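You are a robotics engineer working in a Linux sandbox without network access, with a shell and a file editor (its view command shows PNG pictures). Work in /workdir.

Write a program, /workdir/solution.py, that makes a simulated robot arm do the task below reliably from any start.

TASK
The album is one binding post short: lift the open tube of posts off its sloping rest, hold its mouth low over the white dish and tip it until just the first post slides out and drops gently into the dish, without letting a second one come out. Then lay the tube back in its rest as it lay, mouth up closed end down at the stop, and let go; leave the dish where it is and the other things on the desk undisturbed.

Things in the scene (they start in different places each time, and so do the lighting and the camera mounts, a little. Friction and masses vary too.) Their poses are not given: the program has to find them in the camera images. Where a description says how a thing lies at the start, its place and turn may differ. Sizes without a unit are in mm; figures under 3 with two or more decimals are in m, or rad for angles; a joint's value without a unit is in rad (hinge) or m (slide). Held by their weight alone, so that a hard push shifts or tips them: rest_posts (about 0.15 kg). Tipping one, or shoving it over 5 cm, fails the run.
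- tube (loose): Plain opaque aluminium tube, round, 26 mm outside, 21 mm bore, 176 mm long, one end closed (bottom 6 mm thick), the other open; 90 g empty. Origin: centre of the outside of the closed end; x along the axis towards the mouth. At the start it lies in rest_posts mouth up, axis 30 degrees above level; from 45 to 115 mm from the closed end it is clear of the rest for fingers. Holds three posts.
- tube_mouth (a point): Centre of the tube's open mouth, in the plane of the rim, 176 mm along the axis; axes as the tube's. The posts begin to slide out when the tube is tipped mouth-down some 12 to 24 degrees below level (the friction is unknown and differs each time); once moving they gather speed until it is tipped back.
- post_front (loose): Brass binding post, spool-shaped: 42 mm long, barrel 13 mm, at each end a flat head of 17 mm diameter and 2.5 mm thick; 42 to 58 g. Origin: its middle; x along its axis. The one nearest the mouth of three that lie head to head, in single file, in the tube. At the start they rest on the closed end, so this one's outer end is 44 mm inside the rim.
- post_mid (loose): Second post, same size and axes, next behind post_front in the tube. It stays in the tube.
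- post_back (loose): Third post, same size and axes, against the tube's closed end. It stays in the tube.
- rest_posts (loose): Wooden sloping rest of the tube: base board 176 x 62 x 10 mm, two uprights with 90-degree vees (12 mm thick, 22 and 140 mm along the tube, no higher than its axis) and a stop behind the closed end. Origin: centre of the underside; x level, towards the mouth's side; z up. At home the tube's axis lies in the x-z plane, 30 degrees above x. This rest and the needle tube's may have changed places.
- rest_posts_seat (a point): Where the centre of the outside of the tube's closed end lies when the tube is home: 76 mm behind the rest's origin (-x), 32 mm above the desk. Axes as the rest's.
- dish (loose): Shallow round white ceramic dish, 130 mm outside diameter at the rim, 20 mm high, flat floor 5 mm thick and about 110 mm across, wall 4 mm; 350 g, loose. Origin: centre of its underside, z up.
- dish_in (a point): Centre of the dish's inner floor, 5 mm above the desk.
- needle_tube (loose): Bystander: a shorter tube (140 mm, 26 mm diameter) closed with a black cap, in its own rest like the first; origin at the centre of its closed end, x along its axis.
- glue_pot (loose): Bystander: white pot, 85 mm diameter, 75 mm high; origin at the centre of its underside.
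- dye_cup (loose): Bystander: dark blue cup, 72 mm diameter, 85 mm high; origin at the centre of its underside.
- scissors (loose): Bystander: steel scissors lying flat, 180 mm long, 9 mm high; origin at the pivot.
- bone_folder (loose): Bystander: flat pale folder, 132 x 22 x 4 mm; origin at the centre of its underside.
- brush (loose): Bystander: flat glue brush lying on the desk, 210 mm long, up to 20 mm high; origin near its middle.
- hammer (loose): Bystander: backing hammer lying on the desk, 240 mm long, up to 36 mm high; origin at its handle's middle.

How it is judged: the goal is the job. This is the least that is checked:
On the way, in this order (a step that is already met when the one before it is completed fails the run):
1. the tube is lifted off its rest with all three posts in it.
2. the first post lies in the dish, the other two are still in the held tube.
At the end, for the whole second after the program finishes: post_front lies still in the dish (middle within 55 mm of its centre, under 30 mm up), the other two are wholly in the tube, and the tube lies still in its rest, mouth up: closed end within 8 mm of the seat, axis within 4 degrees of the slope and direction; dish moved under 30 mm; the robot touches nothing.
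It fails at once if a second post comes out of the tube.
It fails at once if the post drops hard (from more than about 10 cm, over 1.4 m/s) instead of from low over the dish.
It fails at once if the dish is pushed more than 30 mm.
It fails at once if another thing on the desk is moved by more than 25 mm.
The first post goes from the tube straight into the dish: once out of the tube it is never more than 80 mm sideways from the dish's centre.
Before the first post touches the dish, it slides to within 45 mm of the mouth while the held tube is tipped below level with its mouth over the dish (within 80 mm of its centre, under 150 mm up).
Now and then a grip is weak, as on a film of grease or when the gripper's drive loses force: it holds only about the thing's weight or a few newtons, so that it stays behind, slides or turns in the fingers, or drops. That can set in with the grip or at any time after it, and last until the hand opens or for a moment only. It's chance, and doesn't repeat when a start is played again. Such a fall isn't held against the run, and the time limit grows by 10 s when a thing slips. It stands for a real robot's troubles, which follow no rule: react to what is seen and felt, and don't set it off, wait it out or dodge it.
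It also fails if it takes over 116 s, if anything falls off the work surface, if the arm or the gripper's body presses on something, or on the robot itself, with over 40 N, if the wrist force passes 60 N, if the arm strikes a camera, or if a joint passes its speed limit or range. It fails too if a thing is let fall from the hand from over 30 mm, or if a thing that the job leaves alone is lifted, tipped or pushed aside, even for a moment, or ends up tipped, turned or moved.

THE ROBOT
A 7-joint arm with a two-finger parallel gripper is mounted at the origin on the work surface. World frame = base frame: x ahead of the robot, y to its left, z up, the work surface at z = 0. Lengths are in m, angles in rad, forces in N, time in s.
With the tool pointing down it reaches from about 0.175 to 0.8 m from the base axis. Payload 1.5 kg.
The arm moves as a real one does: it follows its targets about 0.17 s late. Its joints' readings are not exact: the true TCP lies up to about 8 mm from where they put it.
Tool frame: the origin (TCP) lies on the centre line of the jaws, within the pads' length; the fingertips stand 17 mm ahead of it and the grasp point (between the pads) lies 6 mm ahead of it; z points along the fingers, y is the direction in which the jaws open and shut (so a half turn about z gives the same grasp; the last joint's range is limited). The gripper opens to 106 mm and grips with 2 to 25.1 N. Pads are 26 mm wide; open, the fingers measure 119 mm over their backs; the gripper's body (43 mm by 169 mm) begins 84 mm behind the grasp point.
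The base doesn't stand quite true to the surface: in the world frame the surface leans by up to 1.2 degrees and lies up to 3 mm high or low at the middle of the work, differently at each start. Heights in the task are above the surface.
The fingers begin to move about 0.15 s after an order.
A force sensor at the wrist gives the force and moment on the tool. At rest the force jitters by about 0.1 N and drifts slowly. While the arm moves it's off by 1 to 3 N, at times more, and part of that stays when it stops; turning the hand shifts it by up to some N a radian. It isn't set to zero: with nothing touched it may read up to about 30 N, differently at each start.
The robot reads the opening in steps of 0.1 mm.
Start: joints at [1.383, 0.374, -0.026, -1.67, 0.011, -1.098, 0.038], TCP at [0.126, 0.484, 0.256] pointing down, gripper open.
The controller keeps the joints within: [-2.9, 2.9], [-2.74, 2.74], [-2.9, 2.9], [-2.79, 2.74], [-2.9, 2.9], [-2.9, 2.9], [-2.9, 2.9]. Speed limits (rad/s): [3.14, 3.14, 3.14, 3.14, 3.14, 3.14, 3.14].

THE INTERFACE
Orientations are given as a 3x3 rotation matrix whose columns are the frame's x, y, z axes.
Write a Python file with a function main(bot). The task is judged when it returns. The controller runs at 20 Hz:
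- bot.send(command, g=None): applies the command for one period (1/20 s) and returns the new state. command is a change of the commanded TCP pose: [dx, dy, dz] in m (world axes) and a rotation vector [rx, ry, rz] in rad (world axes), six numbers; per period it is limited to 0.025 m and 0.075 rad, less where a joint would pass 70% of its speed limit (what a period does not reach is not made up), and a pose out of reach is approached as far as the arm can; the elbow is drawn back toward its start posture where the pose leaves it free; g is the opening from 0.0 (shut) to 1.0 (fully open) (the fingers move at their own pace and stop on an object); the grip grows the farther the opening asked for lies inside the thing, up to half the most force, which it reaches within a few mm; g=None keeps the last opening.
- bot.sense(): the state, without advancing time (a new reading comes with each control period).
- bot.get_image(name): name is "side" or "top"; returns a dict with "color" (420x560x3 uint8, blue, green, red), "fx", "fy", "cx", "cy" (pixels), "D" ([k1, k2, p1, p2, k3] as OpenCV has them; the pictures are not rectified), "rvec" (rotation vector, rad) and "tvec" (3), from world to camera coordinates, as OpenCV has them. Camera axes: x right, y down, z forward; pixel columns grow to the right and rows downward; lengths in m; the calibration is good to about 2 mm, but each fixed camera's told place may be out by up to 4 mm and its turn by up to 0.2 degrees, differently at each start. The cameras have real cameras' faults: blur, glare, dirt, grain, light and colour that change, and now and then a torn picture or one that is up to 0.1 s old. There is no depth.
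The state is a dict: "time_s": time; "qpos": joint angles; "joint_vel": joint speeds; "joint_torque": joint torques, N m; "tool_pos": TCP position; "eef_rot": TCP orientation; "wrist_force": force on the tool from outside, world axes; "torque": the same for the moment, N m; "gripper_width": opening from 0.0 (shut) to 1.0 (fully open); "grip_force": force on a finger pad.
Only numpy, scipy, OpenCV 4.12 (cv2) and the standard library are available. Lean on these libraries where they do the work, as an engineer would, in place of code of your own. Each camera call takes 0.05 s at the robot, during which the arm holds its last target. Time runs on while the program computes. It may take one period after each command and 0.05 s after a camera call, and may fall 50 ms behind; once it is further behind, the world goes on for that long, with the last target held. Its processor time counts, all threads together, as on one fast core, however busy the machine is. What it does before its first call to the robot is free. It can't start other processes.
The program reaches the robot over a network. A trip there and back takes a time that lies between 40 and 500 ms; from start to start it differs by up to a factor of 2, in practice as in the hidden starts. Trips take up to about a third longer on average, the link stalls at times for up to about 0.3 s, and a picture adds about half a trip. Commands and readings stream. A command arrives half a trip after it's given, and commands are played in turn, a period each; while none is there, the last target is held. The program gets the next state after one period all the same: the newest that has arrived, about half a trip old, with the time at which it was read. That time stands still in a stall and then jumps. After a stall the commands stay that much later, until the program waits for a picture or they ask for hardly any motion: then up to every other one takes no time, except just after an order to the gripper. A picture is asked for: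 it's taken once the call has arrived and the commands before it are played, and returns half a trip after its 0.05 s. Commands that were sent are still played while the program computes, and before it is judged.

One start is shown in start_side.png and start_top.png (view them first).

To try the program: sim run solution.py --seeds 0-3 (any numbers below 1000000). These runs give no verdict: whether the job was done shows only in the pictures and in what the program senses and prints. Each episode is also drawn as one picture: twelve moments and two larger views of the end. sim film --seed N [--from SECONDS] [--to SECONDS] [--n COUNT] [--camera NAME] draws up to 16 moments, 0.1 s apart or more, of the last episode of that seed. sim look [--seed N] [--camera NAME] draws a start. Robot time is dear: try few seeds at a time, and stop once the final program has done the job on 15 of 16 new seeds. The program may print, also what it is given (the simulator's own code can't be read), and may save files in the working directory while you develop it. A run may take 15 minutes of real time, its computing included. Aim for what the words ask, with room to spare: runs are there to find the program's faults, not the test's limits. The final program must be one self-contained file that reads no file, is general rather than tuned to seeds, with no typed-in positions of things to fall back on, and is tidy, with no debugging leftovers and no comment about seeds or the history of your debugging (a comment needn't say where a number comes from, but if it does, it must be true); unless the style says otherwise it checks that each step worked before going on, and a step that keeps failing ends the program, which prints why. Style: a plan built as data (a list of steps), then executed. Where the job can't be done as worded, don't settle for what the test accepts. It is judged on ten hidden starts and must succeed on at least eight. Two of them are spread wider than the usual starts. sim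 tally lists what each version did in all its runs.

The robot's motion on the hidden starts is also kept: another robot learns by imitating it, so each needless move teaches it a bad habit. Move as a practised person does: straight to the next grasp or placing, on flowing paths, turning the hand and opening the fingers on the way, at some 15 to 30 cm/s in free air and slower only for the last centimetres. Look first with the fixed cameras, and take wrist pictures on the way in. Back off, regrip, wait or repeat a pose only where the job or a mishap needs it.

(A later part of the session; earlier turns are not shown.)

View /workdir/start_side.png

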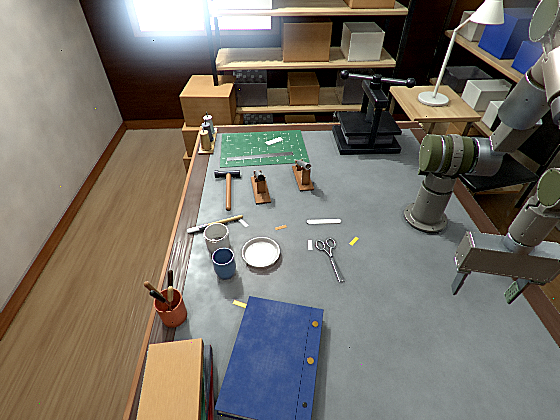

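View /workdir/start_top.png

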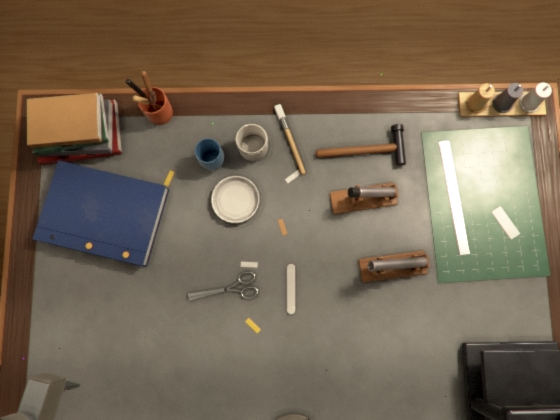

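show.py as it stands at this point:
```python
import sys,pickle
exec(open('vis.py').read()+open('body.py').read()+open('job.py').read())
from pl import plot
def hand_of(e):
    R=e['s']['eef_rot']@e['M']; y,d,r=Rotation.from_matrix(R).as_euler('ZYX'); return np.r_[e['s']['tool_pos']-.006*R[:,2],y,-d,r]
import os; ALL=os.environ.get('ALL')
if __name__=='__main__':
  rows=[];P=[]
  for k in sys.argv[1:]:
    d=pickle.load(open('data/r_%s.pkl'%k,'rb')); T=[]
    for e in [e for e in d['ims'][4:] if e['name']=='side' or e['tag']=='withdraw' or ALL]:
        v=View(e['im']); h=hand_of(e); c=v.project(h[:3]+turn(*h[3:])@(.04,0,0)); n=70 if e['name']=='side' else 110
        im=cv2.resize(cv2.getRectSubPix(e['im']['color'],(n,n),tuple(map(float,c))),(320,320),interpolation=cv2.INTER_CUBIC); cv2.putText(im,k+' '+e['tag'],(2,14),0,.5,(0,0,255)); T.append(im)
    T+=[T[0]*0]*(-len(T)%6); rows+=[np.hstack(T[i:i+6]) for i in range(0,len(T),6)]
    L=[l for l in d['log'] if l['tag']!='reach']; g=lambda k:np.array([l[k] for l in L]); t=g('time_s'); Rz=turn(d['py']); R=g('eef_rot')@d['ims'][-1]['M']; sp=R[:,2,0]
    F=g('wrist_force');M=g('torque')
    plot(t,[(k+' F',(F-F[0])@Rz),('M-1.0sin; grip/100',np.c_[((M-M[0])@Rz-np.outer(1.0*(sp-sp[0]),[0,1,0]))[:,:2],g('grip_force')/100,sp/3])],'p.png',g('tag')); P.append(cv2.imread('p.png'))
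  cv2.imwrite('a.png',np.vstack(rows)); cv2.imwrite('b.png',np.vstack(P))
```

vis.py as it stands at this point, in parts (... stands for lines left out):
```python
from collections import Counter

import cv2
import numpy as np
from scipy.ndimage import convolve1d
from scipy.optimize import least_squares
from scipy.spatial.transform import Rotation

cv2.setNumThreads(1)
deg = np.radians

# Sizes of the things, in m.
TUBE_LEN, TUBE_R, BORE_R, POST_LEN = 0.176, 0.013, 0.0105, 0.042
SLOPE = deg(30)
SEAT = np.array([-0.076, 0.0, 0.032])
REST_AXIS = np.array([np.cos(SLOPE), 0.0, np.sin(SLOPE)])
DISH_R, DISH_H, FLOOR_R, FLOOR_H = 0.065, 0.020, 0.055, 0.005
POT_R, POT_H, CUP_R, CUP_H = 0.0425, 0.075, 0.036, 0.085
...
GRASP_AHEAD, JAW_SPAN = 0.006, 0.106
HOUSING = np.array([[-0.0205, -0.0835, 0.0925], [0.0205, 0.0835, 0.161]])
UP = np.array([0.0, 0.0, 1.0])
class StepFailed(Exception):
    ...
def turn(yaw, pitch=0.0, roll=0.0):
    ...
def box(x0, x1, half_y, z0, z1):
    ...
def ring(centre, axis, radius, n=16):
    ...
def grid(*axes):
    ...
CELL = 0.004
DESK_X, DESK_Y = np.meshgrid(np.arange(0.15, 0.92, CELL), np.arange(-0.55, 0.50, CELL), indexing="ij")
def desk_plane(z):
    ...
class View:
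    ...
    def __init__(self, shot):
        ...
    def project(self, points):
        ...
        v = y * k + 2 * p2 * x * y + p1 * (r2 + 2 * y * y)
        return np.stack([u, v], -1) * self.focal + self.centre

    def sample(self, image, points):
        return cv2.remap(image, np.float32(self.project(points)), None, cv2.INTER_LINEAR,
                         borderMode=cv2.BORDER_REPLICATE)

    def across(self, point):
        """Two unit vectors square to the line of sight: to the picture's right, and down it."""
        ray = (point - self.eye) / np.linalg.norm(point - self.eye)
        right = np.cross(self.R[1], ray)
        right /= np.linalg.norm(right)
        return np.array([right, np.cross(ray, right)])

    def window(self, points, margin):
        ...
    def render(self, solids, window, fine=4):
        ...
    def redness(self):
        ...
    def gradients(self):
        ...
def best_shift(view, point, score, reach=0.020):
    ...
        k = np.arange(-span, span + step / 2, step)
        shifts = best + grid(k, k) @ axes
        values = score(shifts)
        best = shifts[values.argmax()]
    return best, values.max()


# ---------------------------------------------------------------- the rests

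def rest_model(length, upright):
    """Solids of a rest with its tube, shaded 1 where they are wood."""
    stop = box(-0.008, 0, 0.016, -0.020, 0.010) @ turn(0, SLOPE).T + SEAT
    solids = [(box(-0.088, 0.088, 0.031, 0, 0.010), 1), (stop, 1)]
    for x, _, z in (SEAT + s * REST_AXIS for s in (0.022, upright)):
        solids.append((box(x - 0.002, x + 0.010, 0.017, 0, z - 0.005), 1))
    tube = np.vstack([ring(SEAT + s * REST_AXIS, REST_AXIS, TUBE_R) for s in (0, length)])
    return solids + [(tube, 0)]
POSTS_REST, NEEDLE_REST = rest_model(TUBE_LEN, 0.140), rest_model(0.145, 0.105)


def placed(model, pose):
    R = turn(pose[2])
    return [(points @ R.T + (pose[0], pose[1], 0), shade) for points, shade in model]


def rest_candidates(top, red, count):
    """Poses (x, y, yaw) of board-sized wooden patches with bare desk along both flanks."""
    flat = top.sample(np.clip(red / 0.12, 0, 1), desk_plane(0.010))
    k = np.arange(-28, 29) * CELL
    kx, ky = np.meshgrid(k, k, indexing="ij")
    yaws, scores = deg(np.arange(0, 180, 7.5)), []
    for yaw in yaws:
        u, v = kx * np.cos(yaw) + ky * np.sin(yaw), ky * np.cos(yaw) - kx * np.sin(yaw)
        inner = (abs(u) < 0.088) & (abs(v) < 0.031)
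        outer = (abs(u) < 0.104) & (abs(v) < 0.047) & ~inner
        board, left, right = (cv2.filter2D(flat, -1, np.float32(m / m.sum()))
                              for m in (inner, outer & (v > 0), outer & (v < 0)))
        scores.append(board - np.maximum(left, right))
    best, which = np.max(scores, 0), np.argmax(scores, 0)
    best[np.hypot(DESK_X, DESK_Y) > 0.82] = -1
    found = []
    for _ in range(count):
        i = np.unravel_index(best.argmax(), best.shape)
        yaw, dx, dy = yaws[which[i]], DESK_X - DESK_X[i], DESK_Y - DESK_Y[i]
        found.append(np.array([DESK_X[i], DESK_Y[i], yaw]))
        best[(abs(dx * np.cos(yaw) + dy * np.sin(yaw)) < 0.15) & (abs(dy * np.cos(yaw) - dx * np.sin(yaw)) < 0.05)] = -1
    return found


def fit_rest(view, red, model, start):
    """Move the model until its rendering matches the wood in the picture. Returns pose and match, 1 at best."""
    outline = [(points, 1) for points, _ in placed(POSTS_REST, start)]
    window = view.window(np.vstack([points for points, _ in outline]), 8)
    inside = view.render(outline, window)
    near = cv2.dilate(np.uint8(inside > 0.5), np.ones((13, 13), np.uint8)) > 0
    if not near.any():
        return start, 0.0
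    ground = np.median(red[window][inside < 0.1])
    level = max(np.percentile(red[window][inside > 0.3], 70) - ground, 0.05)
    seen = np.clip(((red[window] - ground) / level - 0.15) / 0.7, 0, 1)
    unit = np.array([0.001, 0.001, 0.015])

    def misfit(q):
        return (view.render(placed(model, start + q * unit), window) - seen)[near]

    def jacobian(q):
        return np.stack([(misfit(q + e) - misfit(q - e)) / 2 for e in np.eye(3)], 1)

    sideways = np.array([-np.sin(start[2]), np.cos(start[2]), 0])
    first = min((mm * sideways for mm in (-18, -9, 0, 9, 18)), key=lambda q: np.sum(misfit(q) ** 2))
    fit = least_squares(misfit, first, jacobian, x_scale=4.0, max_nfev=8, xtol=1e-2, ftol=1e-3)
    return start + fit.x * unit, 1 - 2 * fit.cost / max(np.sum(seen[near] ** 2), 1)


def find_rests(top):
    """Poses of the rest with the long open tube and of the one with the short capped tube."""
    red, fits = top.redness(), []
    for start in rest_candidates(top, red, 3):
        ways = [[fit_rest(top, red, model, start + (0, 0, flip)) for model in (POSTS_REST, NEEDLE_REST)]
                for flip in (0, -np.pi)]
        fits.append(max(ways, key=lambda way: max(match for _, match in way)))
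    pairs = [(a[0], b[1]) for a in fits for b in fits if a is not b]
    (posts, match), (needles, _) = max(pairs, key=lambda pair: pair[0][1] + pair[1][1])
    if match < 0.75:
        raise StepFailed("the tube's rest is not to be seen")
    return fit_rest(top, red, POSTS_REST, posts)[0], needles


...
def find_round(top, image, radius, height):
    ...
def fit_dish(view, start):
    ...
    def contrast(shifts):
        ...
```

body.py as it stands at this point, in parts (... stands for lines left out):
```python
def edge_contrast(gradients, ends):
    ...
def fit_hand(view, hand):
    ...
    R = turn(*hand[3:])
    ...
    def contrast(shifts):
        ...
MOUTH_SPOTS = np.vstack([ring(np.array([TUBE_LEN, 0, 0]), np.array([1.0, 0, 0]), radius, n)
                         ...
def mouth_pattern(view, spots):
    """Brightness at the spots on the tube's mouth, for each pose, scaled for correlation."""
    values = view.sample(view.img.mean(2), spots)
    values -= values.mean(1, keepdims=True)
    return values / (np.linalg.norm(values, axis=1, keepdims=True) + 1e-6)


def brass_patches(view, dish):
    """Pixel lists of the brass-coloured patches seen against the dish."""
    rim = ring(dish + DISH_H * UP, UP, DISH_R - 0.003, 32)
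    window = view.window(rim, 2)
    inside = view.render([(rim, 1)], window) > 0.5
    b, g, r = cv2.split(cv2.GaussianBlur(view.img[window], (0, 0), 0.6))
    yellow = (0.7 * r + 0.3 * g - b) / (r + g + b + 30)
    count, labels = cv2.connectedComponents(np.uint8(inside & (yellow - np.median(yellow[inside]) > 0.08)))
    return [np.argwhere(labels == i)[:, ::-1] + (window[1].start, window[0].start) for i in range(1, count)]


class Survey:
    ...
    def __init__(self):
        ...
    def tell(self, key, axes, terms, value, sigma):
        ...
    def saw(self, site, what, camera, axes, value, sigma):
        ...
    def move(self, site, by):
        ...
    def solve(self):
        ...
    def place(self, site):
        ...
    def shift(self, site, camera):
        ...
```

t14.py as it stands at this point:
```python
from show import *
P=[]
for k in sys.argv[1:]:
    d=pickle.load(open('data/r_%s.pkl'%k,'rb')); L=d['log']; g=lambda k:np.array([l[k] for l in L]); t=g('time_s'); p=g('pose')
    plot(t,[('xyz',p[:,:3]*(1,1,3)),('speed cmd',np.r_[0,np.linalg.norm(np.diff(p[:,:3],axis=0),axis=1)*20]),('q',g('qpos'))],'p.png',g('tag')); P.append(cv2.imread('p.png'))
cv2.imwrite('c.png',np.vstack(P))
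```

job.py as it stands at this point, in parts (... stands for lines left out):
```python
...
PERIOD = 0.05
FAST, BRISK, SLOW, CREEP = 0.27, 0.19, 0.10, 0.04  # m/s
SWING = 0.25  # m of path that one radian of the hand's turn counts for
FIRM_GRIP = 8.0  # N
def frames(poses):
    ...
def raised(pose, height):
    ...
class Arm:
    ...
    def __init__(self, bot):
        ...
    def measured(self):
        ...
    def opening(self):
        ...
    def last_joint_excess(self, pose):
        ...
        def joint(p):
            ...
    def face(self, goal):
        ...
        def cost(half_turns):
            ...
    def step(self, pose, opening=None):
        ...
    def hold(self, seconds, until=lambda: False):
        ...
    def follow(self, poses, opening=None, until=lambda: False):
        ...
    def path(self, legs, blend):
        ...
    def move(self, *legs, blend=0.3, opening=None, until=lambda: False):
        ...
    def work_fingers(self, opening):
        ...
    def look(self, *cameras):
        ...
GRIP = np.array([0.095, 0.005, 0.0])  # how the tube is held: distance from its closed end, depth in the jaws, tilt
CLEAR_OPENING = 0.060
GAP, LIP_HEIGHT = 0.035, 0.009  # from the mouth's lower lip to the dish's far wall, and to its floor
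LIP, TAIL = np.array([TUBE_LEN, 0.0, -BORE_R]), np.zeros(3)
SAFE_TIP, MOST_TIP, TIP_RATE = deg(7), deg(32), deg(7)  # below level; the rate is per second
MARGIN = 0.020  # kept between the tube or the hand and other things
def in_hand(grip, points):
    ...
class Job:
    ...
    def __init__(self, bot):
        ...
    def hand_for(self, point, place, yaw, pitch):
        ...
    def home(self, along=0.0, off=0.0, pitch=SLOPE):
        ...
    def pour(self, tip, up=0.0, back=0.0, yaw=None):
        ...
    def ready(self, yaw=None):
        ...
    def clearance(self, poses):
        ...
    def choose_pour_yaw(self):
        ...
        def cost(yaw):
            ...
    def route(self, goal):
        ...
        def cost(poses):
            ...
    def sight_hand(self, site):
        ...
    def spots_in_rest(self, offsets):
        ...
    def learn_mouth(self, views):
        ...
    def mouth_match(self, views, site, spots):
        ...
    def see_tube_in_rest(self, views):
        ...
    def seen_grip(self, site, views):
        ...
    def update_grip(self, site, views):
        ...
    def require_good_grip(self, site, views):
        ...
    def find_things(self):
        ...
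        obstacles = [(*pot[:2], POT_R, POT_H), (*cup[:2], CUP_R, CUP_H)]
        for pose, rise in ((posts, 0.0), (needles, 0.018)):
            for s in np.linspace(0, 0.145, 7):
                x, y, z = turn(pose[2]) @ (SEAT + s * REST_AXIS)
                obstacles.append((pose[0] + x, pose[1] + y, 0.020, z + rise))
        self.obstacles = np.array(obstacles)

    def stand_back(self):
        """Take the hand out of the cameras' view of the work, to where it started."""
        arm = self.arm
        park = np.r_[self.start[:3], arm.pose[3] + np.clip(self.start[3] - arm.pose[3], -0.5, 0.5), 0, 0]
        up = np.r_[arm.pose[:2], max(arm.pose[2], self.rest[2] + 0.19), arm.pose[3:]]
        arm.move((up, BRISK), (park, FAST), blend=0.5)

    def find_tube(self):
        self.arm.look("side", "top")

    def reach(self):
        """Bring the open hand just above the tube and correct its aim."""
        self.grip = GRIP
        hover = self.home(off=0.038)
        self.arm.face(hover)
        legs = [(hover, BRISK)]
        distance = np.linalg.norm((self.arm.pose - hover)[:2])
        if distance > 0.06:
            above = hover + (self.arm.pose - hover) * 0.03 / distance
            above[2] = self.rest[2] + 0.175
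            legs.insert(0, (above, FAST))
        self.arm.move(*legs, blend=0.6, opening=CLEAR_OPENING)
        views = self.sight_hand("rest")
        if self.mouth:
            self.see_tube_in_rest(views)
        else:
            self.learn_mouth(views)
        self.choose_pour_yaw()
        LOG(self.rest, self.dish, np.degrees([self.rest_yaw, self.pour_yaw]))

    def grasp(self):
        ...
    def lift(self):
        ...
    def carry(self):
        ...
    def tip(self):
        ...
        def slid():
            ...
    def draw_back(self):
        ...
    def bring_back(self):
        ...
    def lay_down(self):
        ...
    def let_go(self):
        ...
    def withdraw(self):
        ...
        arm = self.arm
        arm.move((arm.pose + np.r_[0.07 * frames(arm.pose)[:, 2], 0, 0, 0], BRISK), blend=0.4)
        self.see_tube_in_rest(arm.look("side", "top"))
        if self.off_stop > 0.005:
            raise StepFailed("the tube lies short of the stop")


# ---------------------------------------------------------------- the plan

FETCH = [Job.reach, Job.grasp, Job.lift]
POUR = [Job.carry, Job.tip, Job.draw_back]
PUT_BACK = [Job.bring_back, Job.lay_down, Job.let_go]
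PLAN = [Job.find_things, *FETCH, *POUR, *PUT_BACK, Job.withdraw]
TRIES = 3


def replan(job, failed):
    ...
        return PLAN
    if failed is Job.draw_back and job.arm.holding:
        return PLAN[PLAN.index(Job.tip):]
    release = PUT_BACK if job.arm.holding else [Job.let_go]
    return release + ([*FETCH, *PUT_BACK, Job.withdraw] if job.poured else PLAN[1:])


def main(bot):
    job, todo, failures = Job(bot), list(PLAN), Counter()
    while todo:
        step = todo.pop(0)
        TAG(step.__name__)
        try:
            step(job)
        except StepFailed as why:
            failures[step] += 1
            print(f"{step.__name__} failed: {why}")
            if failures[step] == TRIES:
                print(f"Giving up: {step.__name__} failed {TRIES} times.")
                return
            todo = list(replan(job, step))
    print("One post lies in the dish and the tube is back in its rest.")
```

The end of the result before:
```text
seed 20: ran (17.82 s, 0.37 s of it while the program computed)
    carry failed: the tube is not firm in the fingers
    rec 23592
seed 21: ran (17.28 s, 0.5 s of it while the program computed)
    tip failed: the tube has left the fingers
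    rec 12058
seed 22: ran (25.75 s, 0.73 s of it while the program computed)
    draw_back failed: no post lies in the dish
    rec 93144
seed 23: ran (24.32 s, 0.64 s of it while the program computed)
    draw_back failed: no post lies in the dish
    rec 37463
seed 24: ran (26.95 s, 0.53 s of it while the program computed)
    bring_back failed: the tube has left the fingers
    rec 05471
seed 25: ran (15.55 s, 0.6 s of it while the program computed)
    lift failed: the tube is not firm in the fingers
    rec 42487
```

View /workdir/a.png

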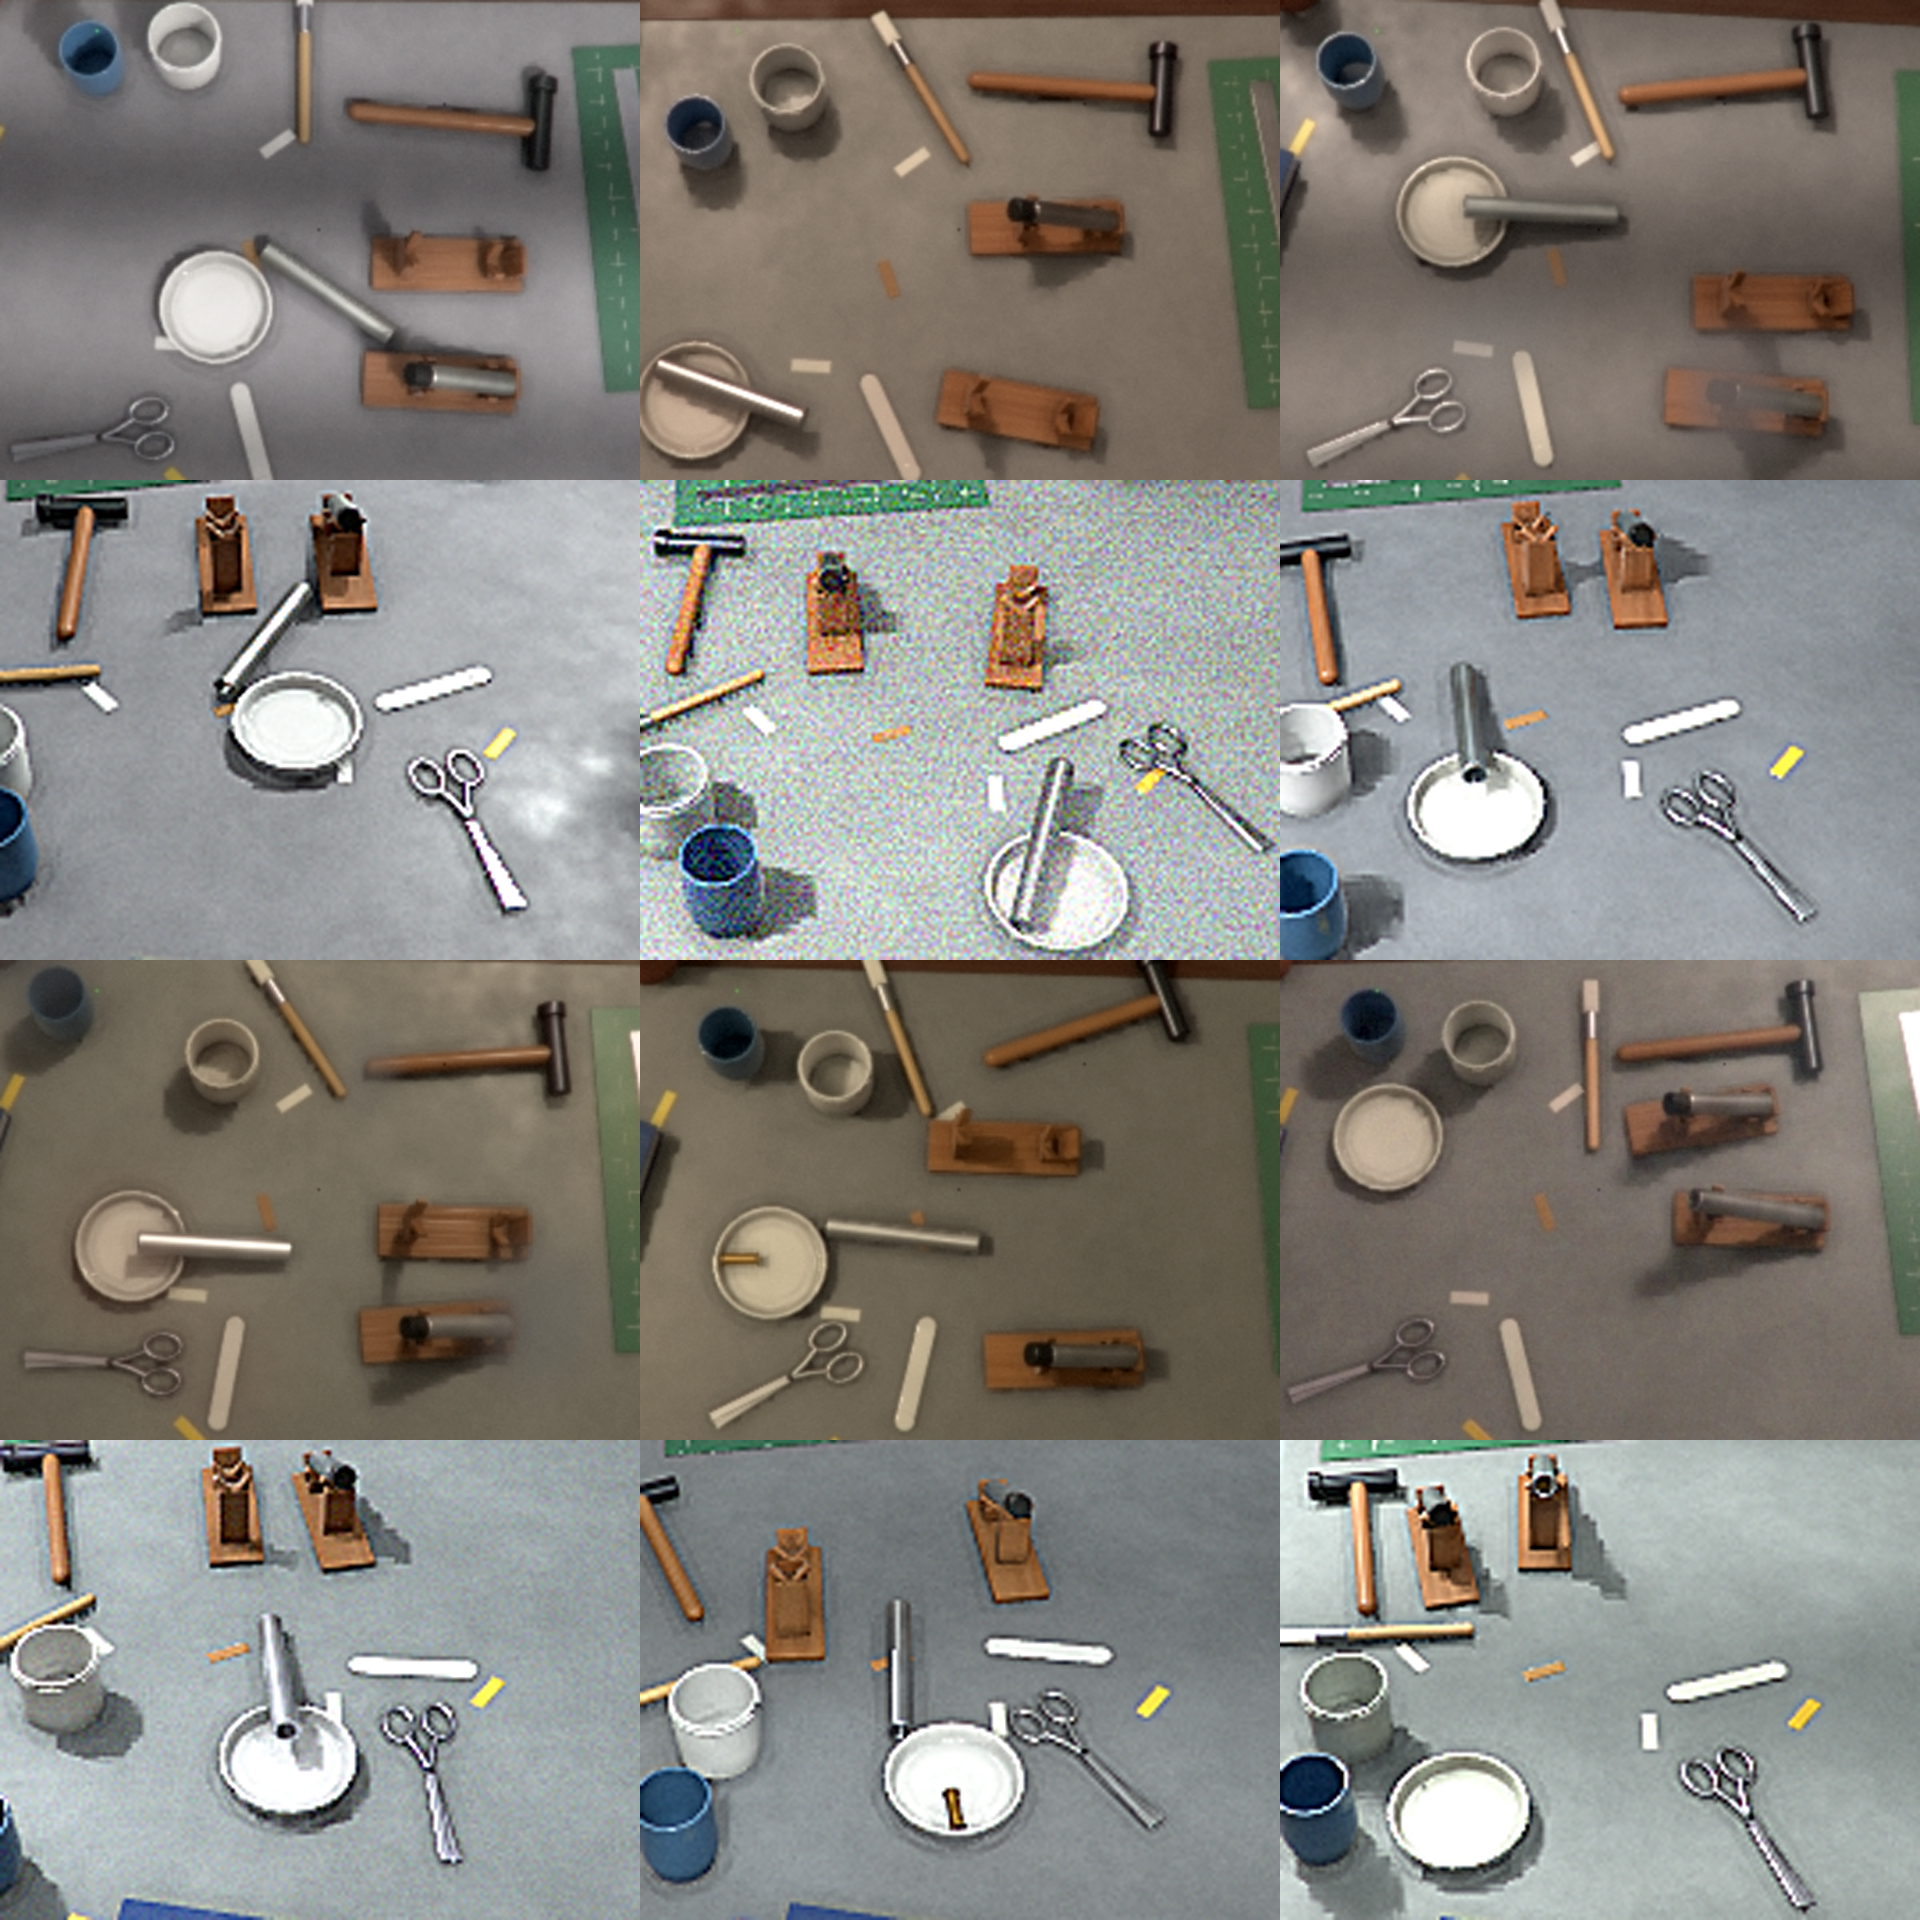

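```bash
cd /workdir; python3 - <<'E'
s=open('vis.py').read()
a=s.index("def rest_candidates"); b=s.index("def fit_rest")
s=s[:a]+s[b:]
s=s.replace("for start in rest_candidates(top, red, 3):","for start in find_bars(top.sample(np.clip(red / 0.12, 0, 1), desk_plane(0.010)), 0.176, 0.062, 3):")
s=s.replace('''

# ---------------------------------------------------------------- the rests
''','''

def find_bars(flat, length, width, count):
    """Poses (x, y, yaw) of the rectangles that are fullest in a map of the desk and empty along both flanks."""
    k = np.arange(-28, 29) * CELL
    kx, ky = np.meshgrid(k, k, indexing="ij")
    yaws, scores = deg(np.arange(0, 180, 7.5)), []
    for yaw in yaws:
        u, v = kx * np.cos(yaw) + ky * np.sin(yaw), ky * np.cos(yaw) - kx * np.sin(yaw)
        inner = (abs(u) < length / 2) & (abs(v) < width / 2)
        outer = (abs(u) < length / 2 + 0.016) & (abs(v) < width / 2 + 0.016) & ~inner
        bar, left, right = (cv2.filter2D(flat, -1, np.float32(m / m.sum()))
                            for m in (inner, outer & (v > 0), outer & (v < 0)))
        scores.append(bar - np.maximum(left, right))
    best, which = np.max(scores, 0), np.argmax(scores, 0)
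    best[np.hypot(DESK_X, DESK_Y) > 0.82] = -1
    found = []
    for _ in range(count):
        i = np.unravel_index(best.argmax(), best.shape)
        yaw, dx, dy = yaws[which[i]], DESK_X - DESK_X[i], DESK_Y - DESK_Y[i]
        found.append(np.array([DESK_X[i], DESK_Y[i], yaw]))
        u, v = dx * np.cos(yaw) + dy * np.sin(yaw), dy * np.cos(yaw) - dx * np.sin(yaw)
        best[(abs(u) < 0.85 * length) & (abs(v) < 0.8 * width)] = -1
    return found


# ---------------------------------------------------------------- the rests
''')
open('vis.py','w').write(s)
s=open('body.py').read()
s=s.replace('''def brass_patches''','''def new_outline(before, now, tails, mouths):
    """For each place of the tube's two ends, how much of its outline shows now that did not show before."""
    axis = (mouths - tails) / np.linalg.norm(mouths - tails, axis=1, keepdims=True)
    flank = np.cross(axis, now.eye - tails)
    flank /= np.linalg.norm(flank, axis=1, keepdims=True)
    away = np.cross(axis, flank) * np.sign(np.sum(axis * (now.eye - tails), 1, keepdims=True))
    a, s = np.linspace(0, np.pi, 4)[:, None, None], np.linspace(0, 1, 9)[1:-1, None, None]
    loop = np.vstack([mouths + TUBE_R * (np.cos(a) * flank + np.sin(a) * away),
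                      mouths + s * (tails - mouths) - TUBE_R * flank,
                      tails - TUBE_R * (np.cos(a) * flank + np.sin(a) * away),
                      tails + s * (mouths - tails) + TUBE_R * flank])
    pixels = now.project(loop).transpose(1, 0, 2)
    ends = np.stack([pixels, np.roll(pixels, 1, axis=1)], 2)
    return np.mean(edge_contrast(now.gradients(), ends) - 0.7 * edge_contrast(before.gradients(), ends), 1)


def find_fallen_tube(before, now, shifts, desk_height, former_place, heading):
    """Closed end and mouth of the tube, from what has changed since the first pictures.

    The top view gives the lines of sight to both ends, the side view their heights. The mouth is taken to be
    the end nearer to the heading that it had in the hand.
    """
    top = now["top"]
    ratio = cv2.GaussianBlur(np.log((top.img + 10) / (before["top"].img + 10)), (0, 0), 0.7)
    change = np.linalg.norm(ratio - cv2.GaussianBlur(ratio, (0, 0), 15), axis=2)
    cv2.fillConvexPoly(change, cv2.convexHull(np.int32(top.project(former_place))), 0)
    x, y, yaw = find_bars(top.sample(np.minimum(change / 0.3, 1), desk_plane(0.020)), TUBE_LEN, 2 * TUBE_R, 1)[0]
    yaw += np.pi * np.round((heading - yaw) / np.pi)

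    q = grid(np.arange(-0.024, 0.025, 0.002), np.arange(-0.012, 0.013, 0.002), yaw + deg(np.arange(-6, 7)))
    middles = np.array([x, y, 0.020]) + (q * (1, 1, 0)) @ turn(yaw).T
    half = TUBE_LEN / 2 * np.stack([np.cos(q[:, 2]), np.sin(q[:, 2]), 0 * q[:, 2]], 1)
    outline = new_outline(before["top"], top, middles - half, middles + half)
    if outline.max() < 0.15:
        raise StepFailed("the tube is nowhere to be seen")
    eye = top.eye - shifts["top"]
    rays = [end[outline.argmax()] - top.eye for end in (middles - half, middles + half)]

    rise = np.arange(0, 0.046, 0.002)
    heights = grid(rise, rise)
    tails, mouths = (eye + ray * (desk_height + TUBE_R + h[:, None] - eye[2]) / ray[2]
                     for ray, h in zip(rays, heights.T))
    outline2 = new_outline(before["side"], now["side"], tails + shifts["side"], mouths + shifts["side"])
    best = np.argmax(outline2 - 2.0 * heights.sum(1))
    LOG("fallen", outline.max(), outline2[best], heights[best] * 1e3)
    return tails[best], mouths[best]


def brass_patches''')
open('body.py','w').write(s)
E
cat > t15.py <<'E'
import show
from show import *
import time
show.LOG=print
np.set_printoptions(precision=3,suppress=True,linewidth=200)
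T=[]
for k in sys.argv[1:]:
    d=pickle.load(open('data/r_%s.pkl'%k,'rb')); S=Survey(); S.rows=d['rows']
    B={e['name']:View(e['im']) for e in d['ims'][:2]}; N={e['name']:View(e['im']) for e in d['ims'] if e['tag']=='find_tube'}; sh={n:S.shift('dish',n) for n in B}
    former=POSTS_REST[-1][0]@turn(d['ry']).T+d['rest']+S.shift('rest','top'); t0=time.time()
    try: a,b=find_fallen_tube(B,N,sh,d['dish'][2],former,d['py'])
    except StepFailed as e: print(e); continue
    print(a,b,time.time()-t0); row=[]
    for n,v in N.items():
        c=v.project((a+b)/2).round(); m=60 if n=='side' else 96; z=384/m
        im=cv2.resize(cv2.getRectSubPix(v.img,(m+1,m+1),tuple(c)),None,fx=z,fy=z,interpolation=2).clip(0,255).astype(np.uint8)[:384,:384].copy()
        for p in(a,b): cv2.polylines(im,[np.int32((v.project(ring(p+sh[n],(b-a)/np.linalg.norm(b-a),TUBE_R))-c+m/2+.5)*z)],True,(0,0,255))
        row.append(im)
    T.append(np.vstack(row))
cv2.imwrite('a.png',np.hstack(T))
E
python3 t15.py 23592 12058 93144 37463 05471 42487; python3 - <<'E'
import pickle
d=pickle.load(open('/workdir/data/r_42487.pkl','rb')); print([(round(l['time_s'],2),round(l['grip_force'],1)) for l in d['log'] if l['tag']=='lift'])
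E
```

View /workdir/a.png

```text
fallen 0.5943133365129989 0.5747551492427402 [0. 6.]
[ 0.464 -0.134  0.01 ] [0.563 0.012 0.016] 0.3383147716522217
the tube is nowhere to be seen
fallen 0.6454885984627968 0.5760914611713251 [0. 6.]
[ 0.607 -0.057  0.009] [0.598 0.119 0.015] 0.3473055362701416
the tube is nowhere to be seen
fallen 0.16894331650022645 0.10532038119673995 [0. 0.]
[ 0.629 -0.153  0.017] [0.652 0.022 0.017] 0.4037027359008789
fallen 0.1882197167051767 0.18946001620563993 [6. 6.]
[ 0.082 -0.495  0.017] [ 0.248 -0.435  0.017] 0.32868003845214844
[(7.47, 4.3), (7.53, 2.8), (7.57, 2.7), (7.62, 2.6), (7.67, 2.6), (8.17, 2.6), (8.21, 2.6), (8.27, 2.6), (8.28, 2.6)]
```

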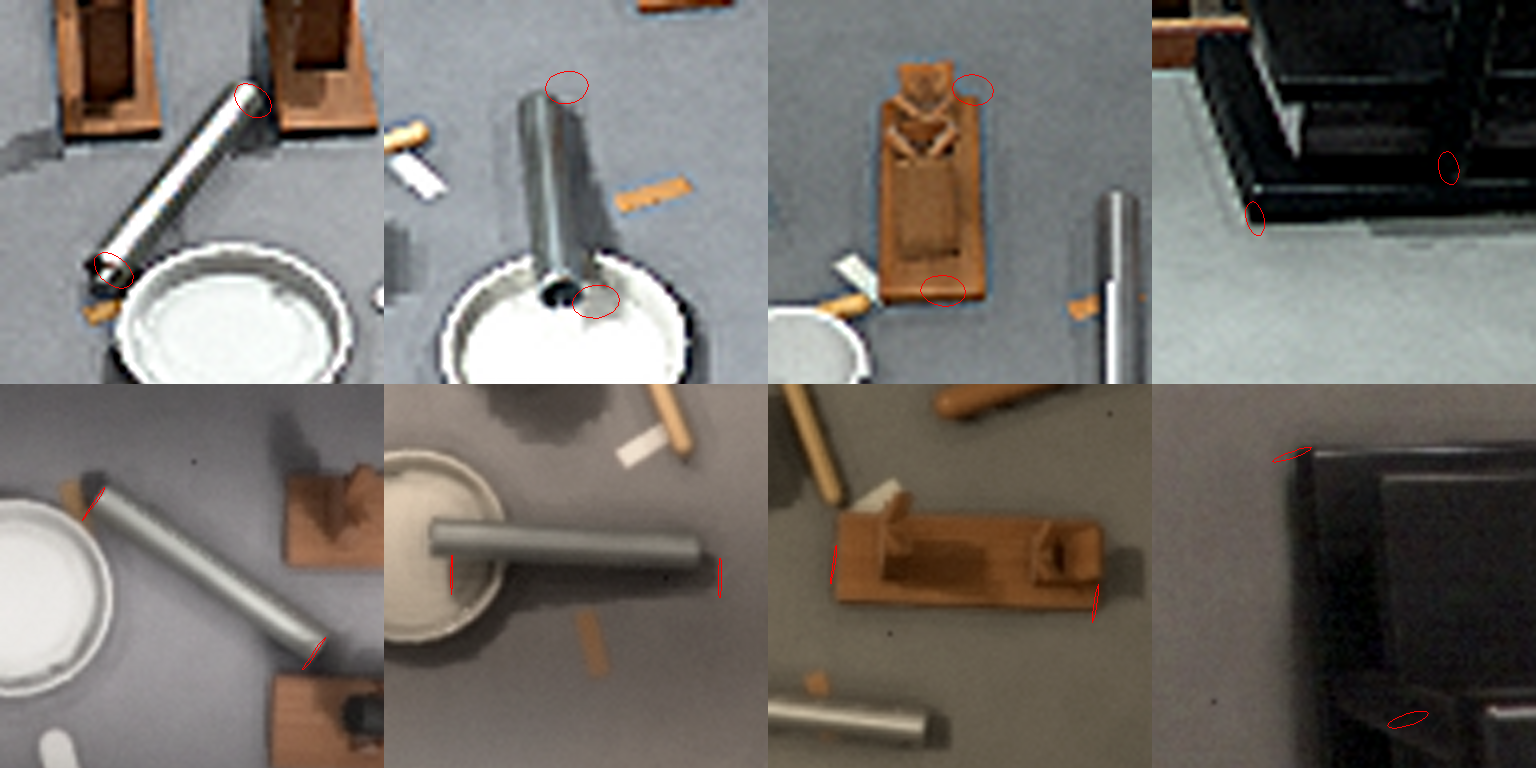

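```bash
cd /workdir; python3 - <<'E'
s=open('body.py').read()
a=s.index("def new_outline"); b=s.index("def brass_patches")
s=s[:a]+'''def tube_likeness(view, tails, mouths):
    """For each place of the tube's two ends, how well its outline and the sheen along its crest show."""
    axis = (mouths - tails) / np.linalg.norm(mouths - tails, axis=1, keepdims=True)
    flank = np.cross(axis, view.eye - tails)
    flank /= np.linalg.norm(flank, axis=1, keepdims=True)
    away = np.cross(axis, flank) * np.sign(np.sum(axis * (view.eye - tails), 1, keepdims=True))
    crest = tails + np.linspace(0, 1, 9)[1:-1, None, None] * (mouths - tails)
    a = np.linspace(0, np.pi, 4)[:, None, None]
    end = TUBE_R * (np.cos(a) * flank + np.sin(a) * away)
    loop = np.vstack([mouths + end, crest[::-1] - TUBE_R * flank, tails - end, crest + TUBE_R * flank])
    pixels = view.project(loop).transpose(1, 0, 2)
    outline = edge_contrast(view.gradients(), np.stack([pixels, np.roll(pixels, 1, axis=1)], 2)).mean(1)
    light = np.log(view.img.mean(2) + 10)
    left, middle, right = (view.sample(light, crest + y * flank) for y in (-0.010, 0, 0.010))
    return outline + 0.4 * np.tanh((2 * middle - left - right) / 0.4).mean(0)


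def find_fallen_tube(before, now, shifts, desk_height, last_hand):
    """Closed end and mouth of the tube, from what is new in the pictures near where the hand lost it.

    The top view gives the lines of sight to both ends, the side view their heights. The mouth is taken to be
    the end nearer to the heading that it had in the hand.
    """
    top = now["top"]
    edges = [np.linalg.norm(np.hypot(*view.gradients()), axis=2) for view in (before["top"], top)]
    new = np.clip((edges[1] - cv2.dilate(edges[0], np.ones((3, 3))) - 0.5) / 3, 0, 1)
    flat = top.sample(new, desk_plane(0.020)) * (np.hypot(DESK_X - last_hand[0], DESK_Y - last_hand[1]) < 0.3)
    best = 0.0, None
    for x, y, yaw in find_bars(flat, TUBE_LEN, 0.032, 3):
        yaw += np.pi * np.round((last_hand[3] - yaw) / np.pi)
        q = grid(np.arange(-0.027, 0.028, 0.003), np.arange(-0.014, 0.015, 0.002), yaw + deg(np.arange(-7.5, 8, 1.5)))
        middles = np.array([x, y, 0.020]) + (q * (1, 1, 0)) @ turn(yaw).T
        half = TUBE_LEN / 2 * np.stack([np.cos(q[:, 2]), np.sin(q[:, 2]), 0 * q[:, 2]], 1)
        ends = np.array([middles - half, middles + half])
        gain = tube_likeness(top, *ends) - 0.7 * np.maximum(tube_likeness(before["top"], *ends), 0)
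        LOG(x, y, gain.max())
        if gain.max() > best[0]:
            best = gain.max(), ends[:, gain.argmax()]
    if best[0] < 0.4:
        raise StepFailed("the tube is nowhere to be seen")

    eye, rise = top.eye - shifts["top"], np.arange(0, 0.046, 0.002)
    heights = grid(rise, rise)
    tails, mouths = (eye + ray * (desk_height + TUBE_R + h[:, None] - eye[2]) / ray[2]
                     for ray, h in zip(best[1] - top.eye, heights.T))
    likeness = tube_likeness(now["side"], tails + shifts["side"], mouths + shifts["side"])
    i = np.argmax(likeness - 1.0 * heights.sum(1))
    LOG("fallen", likeness[i], heights[i] * 1e3)
    return tails[i], mouths[i]


'''+s[b:]
open('body.py','w').write(s)
s=open('t15.py').read()
s=s.replace("former,d['py'])","[l for l in d['log'] if l['tag']=='let_go'][0]['pose'])")
open('t15.py','w').write(s)
E
python3 t15.py 23592 12058 93144 37463 05471 42487
```

View /workdir/a.png

```text
0.5300000000000004 -0.0499999999999996 0.9475599127376304
0.4780000000000003 -0.1619999999999997 0.43364709145253505
0.5820000000000004 -0.19399999999999973 0.22464712801921533
fallen 1.170759906944454 [4. 4.]
[ 0.471 -0.139  0.014] [0.571 0.006 0.014] 0.6925573348999023
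0.42600000000000027 0.20200000000000062 0.8392894388431398
0.3780000000000002 0.12600000000000056 0.29820829355499323
0.4700000000000003 0.2620000000000007 0.292794696748837
fallen 0.7834320196240068 [ 0. 16.]
[0.407 0.122 0.016] [0.46  0.287 0.032] 0.5504746437072754
0.6180000000000004 -0.013999999999999568 0.73192143216328
0.5900000000000004 0.01800000000000046 0.3487817833927531
0.6540000000000005 0.13000000000000056 0.20820361678450794
fallen 0.7682622398673468 [ 4. 38.]
[ 0.625 -0.072  0.013] [0.622 0.102 0.047] 0.5411176681518555
0.5140000000000003 0.058000000000000496 0.9846838603082356
0.5020000000000003 -0.1739999999999997 0.39050638815575434
0.4780000000000003 0.1660000000000006 0.19497153420891913
fallen 0.9032670591048276 [ 2. 26.]
[ 0.511 -0.004  0.017] [0.516 0.17  0.041] 0.5420277118682861
0.5420000000000004 0.026000000000000467 0.9774878326272028
0.5700000000000004 0.11800000000000055 0.33816820262414515
0.5140000000000003 -0.05799999999999961 0.27868594298517896
fallen 1.0624791999434777 [ 6. 24.]
[ 0.545 -0.04   0.023] [0.56  0.133 0.041] 0.5083582401275635
0.5100000000000003 -0.20999999999999974 0.25661887587142307
0.5500000000000004 -0.1579999999999997 0.16142021819011085
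0.5820000000000004 -0.22599999999999976 0.149509966538391
the tube is nowhere to be seen
```

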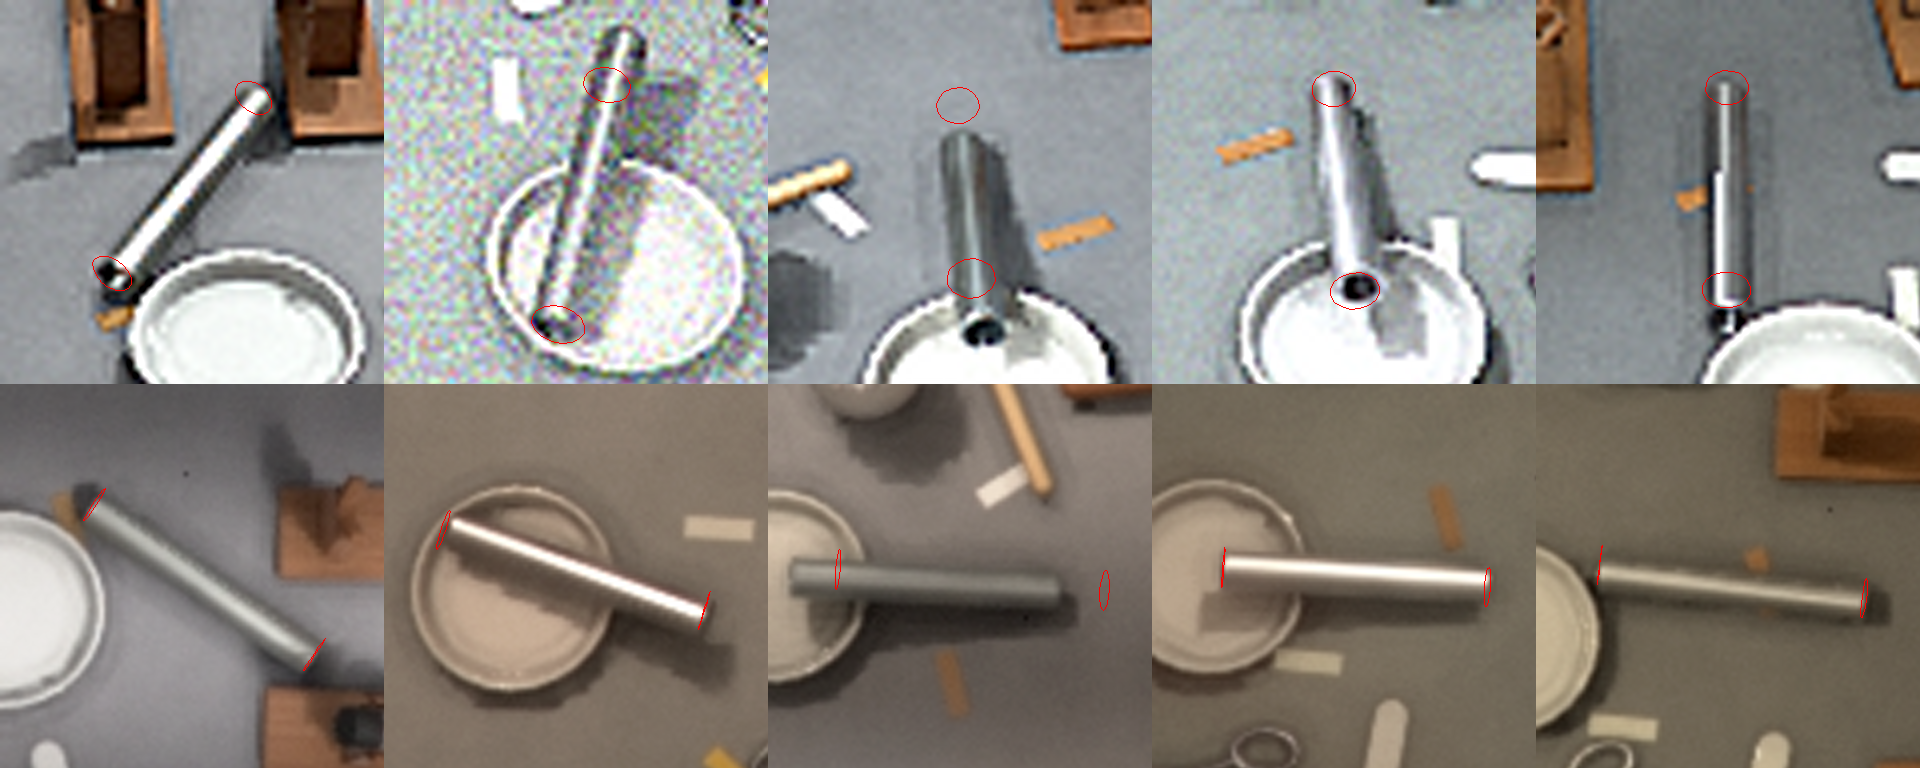

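```bash
cd /workdir; python3 - <<'E'
s=open('body.py').read()
a=s.index("def find_fallen_tube"); b=s.index("def brass_patches")
s=s[:a]+'''def find_fallen_tube(before, top, last_hand):
    """Closed end and mouth of the tube in the top view, from what is new near where the hand lost it.

    The mouth is taken to be the end nearer to the heading that it had in the hand.
    """
    def refine(middle, yaw, along, aside, swivel):
        q = grid(along, aside, yaw + deg(swivel))
        middles = middle + (q * (1, 1, 0)) @ turn(yaw).T
        half = TUBE_LEN / 2 * np.stack([np.cos(q[:, 2]), np.sin(q[:, 2]), 0 * q[:, 2]], 1)
        ends = np.array([middles - half, middles + half])
        gain = tube_likeness(top, *ends) - 0.7 * np.maximum(tube_likeness(before, *ends), 0)
        i = gain.argmax()
        return gain[i], middles[i], q[i, 2], ends[:, i]

    old, new = (np.linalg.norm(np.hypot(*view.gradients()), axis=2) for view in (before, top))
    flat = top.sample(np.clip((new - cv2.dilate(old, np.ones((3, 3))) - 0.5) / 3, 0, 1), desk_plane(0.020))
    flat *= np.hypot(DESK_X - last_hand[0], DESK_Y - last_hand[1]) < 0.3
    fits = [refine(np.array([x, y, 0.020]), yaw + np.pi * np.round((last_hand[3] - yaw) / np.pi),
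                   np.linspace(-0.04, 0.04, 9), np.linspace(-0.014, 0.014, 15), np.linspace(-7.5, 7.5, 11))
            for x, y, yaw in find_bars(flat, TUBE_LEN, 0.032, 3)]
    _, middle, yaw, _ = max(fits, key=lambda fit: fit[0])
    gain, _, _, ends = refine(middle, yaw, np.linspace(-0.04, 0.04, 41), [-0.001, 0, 0.001], [-1, 0, 1])
    if gain < 0.5:
        raise StepFailed("the tube is nowhere to be seen")
    return ends


def resting_heights(tail, mouth, dish):
    """Heights of the tube's two ends when it lies on the desk and the dish with its weight as low as can be."""
    s = np.linspace(0, 1, 60)
    radius = np.linalg.norm((tail + s[:, None] * (mouth - tail) - dish)[:, :2], axis=1)
    ground = np.interp(radius, [FLOOR_R, DISH_R - 0.005, DISH_R, DISH_R + 0.003], [FLOOR_H, DISH_H, DISH_H, 0])
    lowest = linprog([0.55, 0.45], A_ub=-np.stack([1 - s, s], 1), b_ub=-ground)
    return dish[2] + TUBE_R + lowest.x


'''+s[b:]
open('body.py','w').write(s)
s=open('vis.py').read().replace("import least_squares","import least_squares, linprog")
s=s.replace('''    def across(self''','''    def at_height(self, point, z):
        """The place at height z that looks the same as point."""
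        return self.eye + (point - self.eye) * (z - self.eye[2]) / (point[2] - self.eye[2])

    def across(self''')
open('vis.py','w').write(s)

s=open('job.py').read()
a=s.index("    def stand_back"); b=s.index("    def reach(self)")
s=s[:a]+s[b:]
a=s.index("\n\n# ---------------------------------------------------------------- the plan")
s=s[:a]+'''
    # Steps for when the tube has been lost.

    def stand_back(self):
        """Take the hand back to where it started, out of the cameras' way."""
        arm = self.arm
        self.lost_at = arm.pose if self.lost_at is None else self.lost_at
        up = np.r_[arm.pose[:2], max(arm.pose[2], self.rest[2] + 0.19), arm.pose[3:]]
        yaw = arm.pose[3] + np.arctan2(self.start[1], self.start[0]) - np.arctan2(up[1], up[0])
        arm.move((up, BRISK), (np.r_[self.start[:3], yaw, 0, 0], FAST), blend=0.5)

    def find_tube(self):
        """See whether the tube fell back into its rest, or else where it lies; the fall may have moved the dish."""
        views, shift = self.arm.look("side", "top"), self.survey.shift("dish", "top")
        top, rim = views["top"], self.dish + shift + DISH_H * UP
        self.survey.move("dish", top.at_height(fit_dish(top, rim)[0], rim[2]) - rim)
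        self.dish = self.survey.place("dish")
        self.fallen = None
        if not self.see_tube_in_rest(views):
            ends = find_fallen_tube(self.first_top, top, self.lost_at)
            heights = resting_heights(*(ends - shift), self.dish)
            self.fallen = [top.at_height(end, z + shift[2]) - shift for end, z in zip(ends, heights)]
            LOG(self.fallen)
        self.lost_at = None

    def pick_up(self):
        """Take a fallen tube from above, fingertips short of its underside, and turn it mouth-up."""
        if self.fallen is None:
            return
        arm, (tail, mouth) = self.arm, self.fallen
        dx, dy, dz = mouth - tail
        self.grip = GRIP * (1, 0, 0)
        goal = self.hand_for(TAIL, tail + 0.001 * UP, np.arctan2(dy, dx), np.arctan2(dz, np.hypot(dx, dy)))
        if self.clearance(np.linspace(goal, raised(goal, 0.1), 10)).min() < -0.008:
            raise StepFailed("the fallen tube lies too close to other things")
        arm.face(goal)
        arm.move((raised(goal, 0.15), FAST), (raised(goal, 0.018), BRISK), blend=0.5, opening=0.050)
        arm.hold(0.5)
        arm.pose, load = arm.measured(), arm.state["wrist_force"][2]
        if arm.move((goal, CREEP / 2), until=lambda: arm.state["wrist_force"][2] - load > 3):
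            arm.move((raised(arm.measured(), 0.002), CREEP))
        self.close()
        self.slipped = True
        mouth_up = np.r_[goal[:2], self.rest[2] + 0.16, goal[3], SLOPE, 0]
        arm.move((raised(goal, 0.03) * (1, 1, 1, 1, goal[4] > 0, 1), SLOW), (mouth_up, BRISK), blend=0.4)


# ---------------------------------------------------------------- the plan

FETCH = [Job.reach, Job.grasp, Job.lift]
POUR = [Job.carry, Job.tip, Job.draw_back]
PUT_BACK = [Job.bring_back, Job.lay_down, Job.let_go]
RETRIEVE = [Job.stand_back, Job.find_tube, Job.pick_up]
PLAN = [Job.find_things, *FETCH, *POUR, *PUT_BACK, Job.withdraw]
TRIES = 3


def replan(job, failed):
    """The steps that are left to do after the step failed."""
    if failed is Job.find_things:
        return PLAN
    if failed is Job.draw_back and job.arm.holding and not job.arm.weakened:
        return PLAN[PLAN.index(Job.carry):]
    if job.arm.holding:
        remedy = PUT_BACK
    elif failed in (Job.grasp, Job.lift, Job.lay_down, Job.let_go) or job.off_stop and failed is Job.withdraw:
        remedy = [Job.let_go]
    else:
        remedy = [Job.let_go, *RETRIEVE, *PUT_BACK]
    if job.poured and remedy is not PUT_BACK and Job.lay_down not in remedy:
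        return remedy + FETCH + PUT_BACK + [Job.withdraw]
    return remedy + ([Job.withdraw] if job.poured else PLAN[1:])
'''+s[s.index("\n\ndef main(bot)"):]
open('job.py','w').write(s)
E
sed -n '/    def see_tube_in_rest/,/Steps for when/p' job.py | head -5 >/dev/null
```

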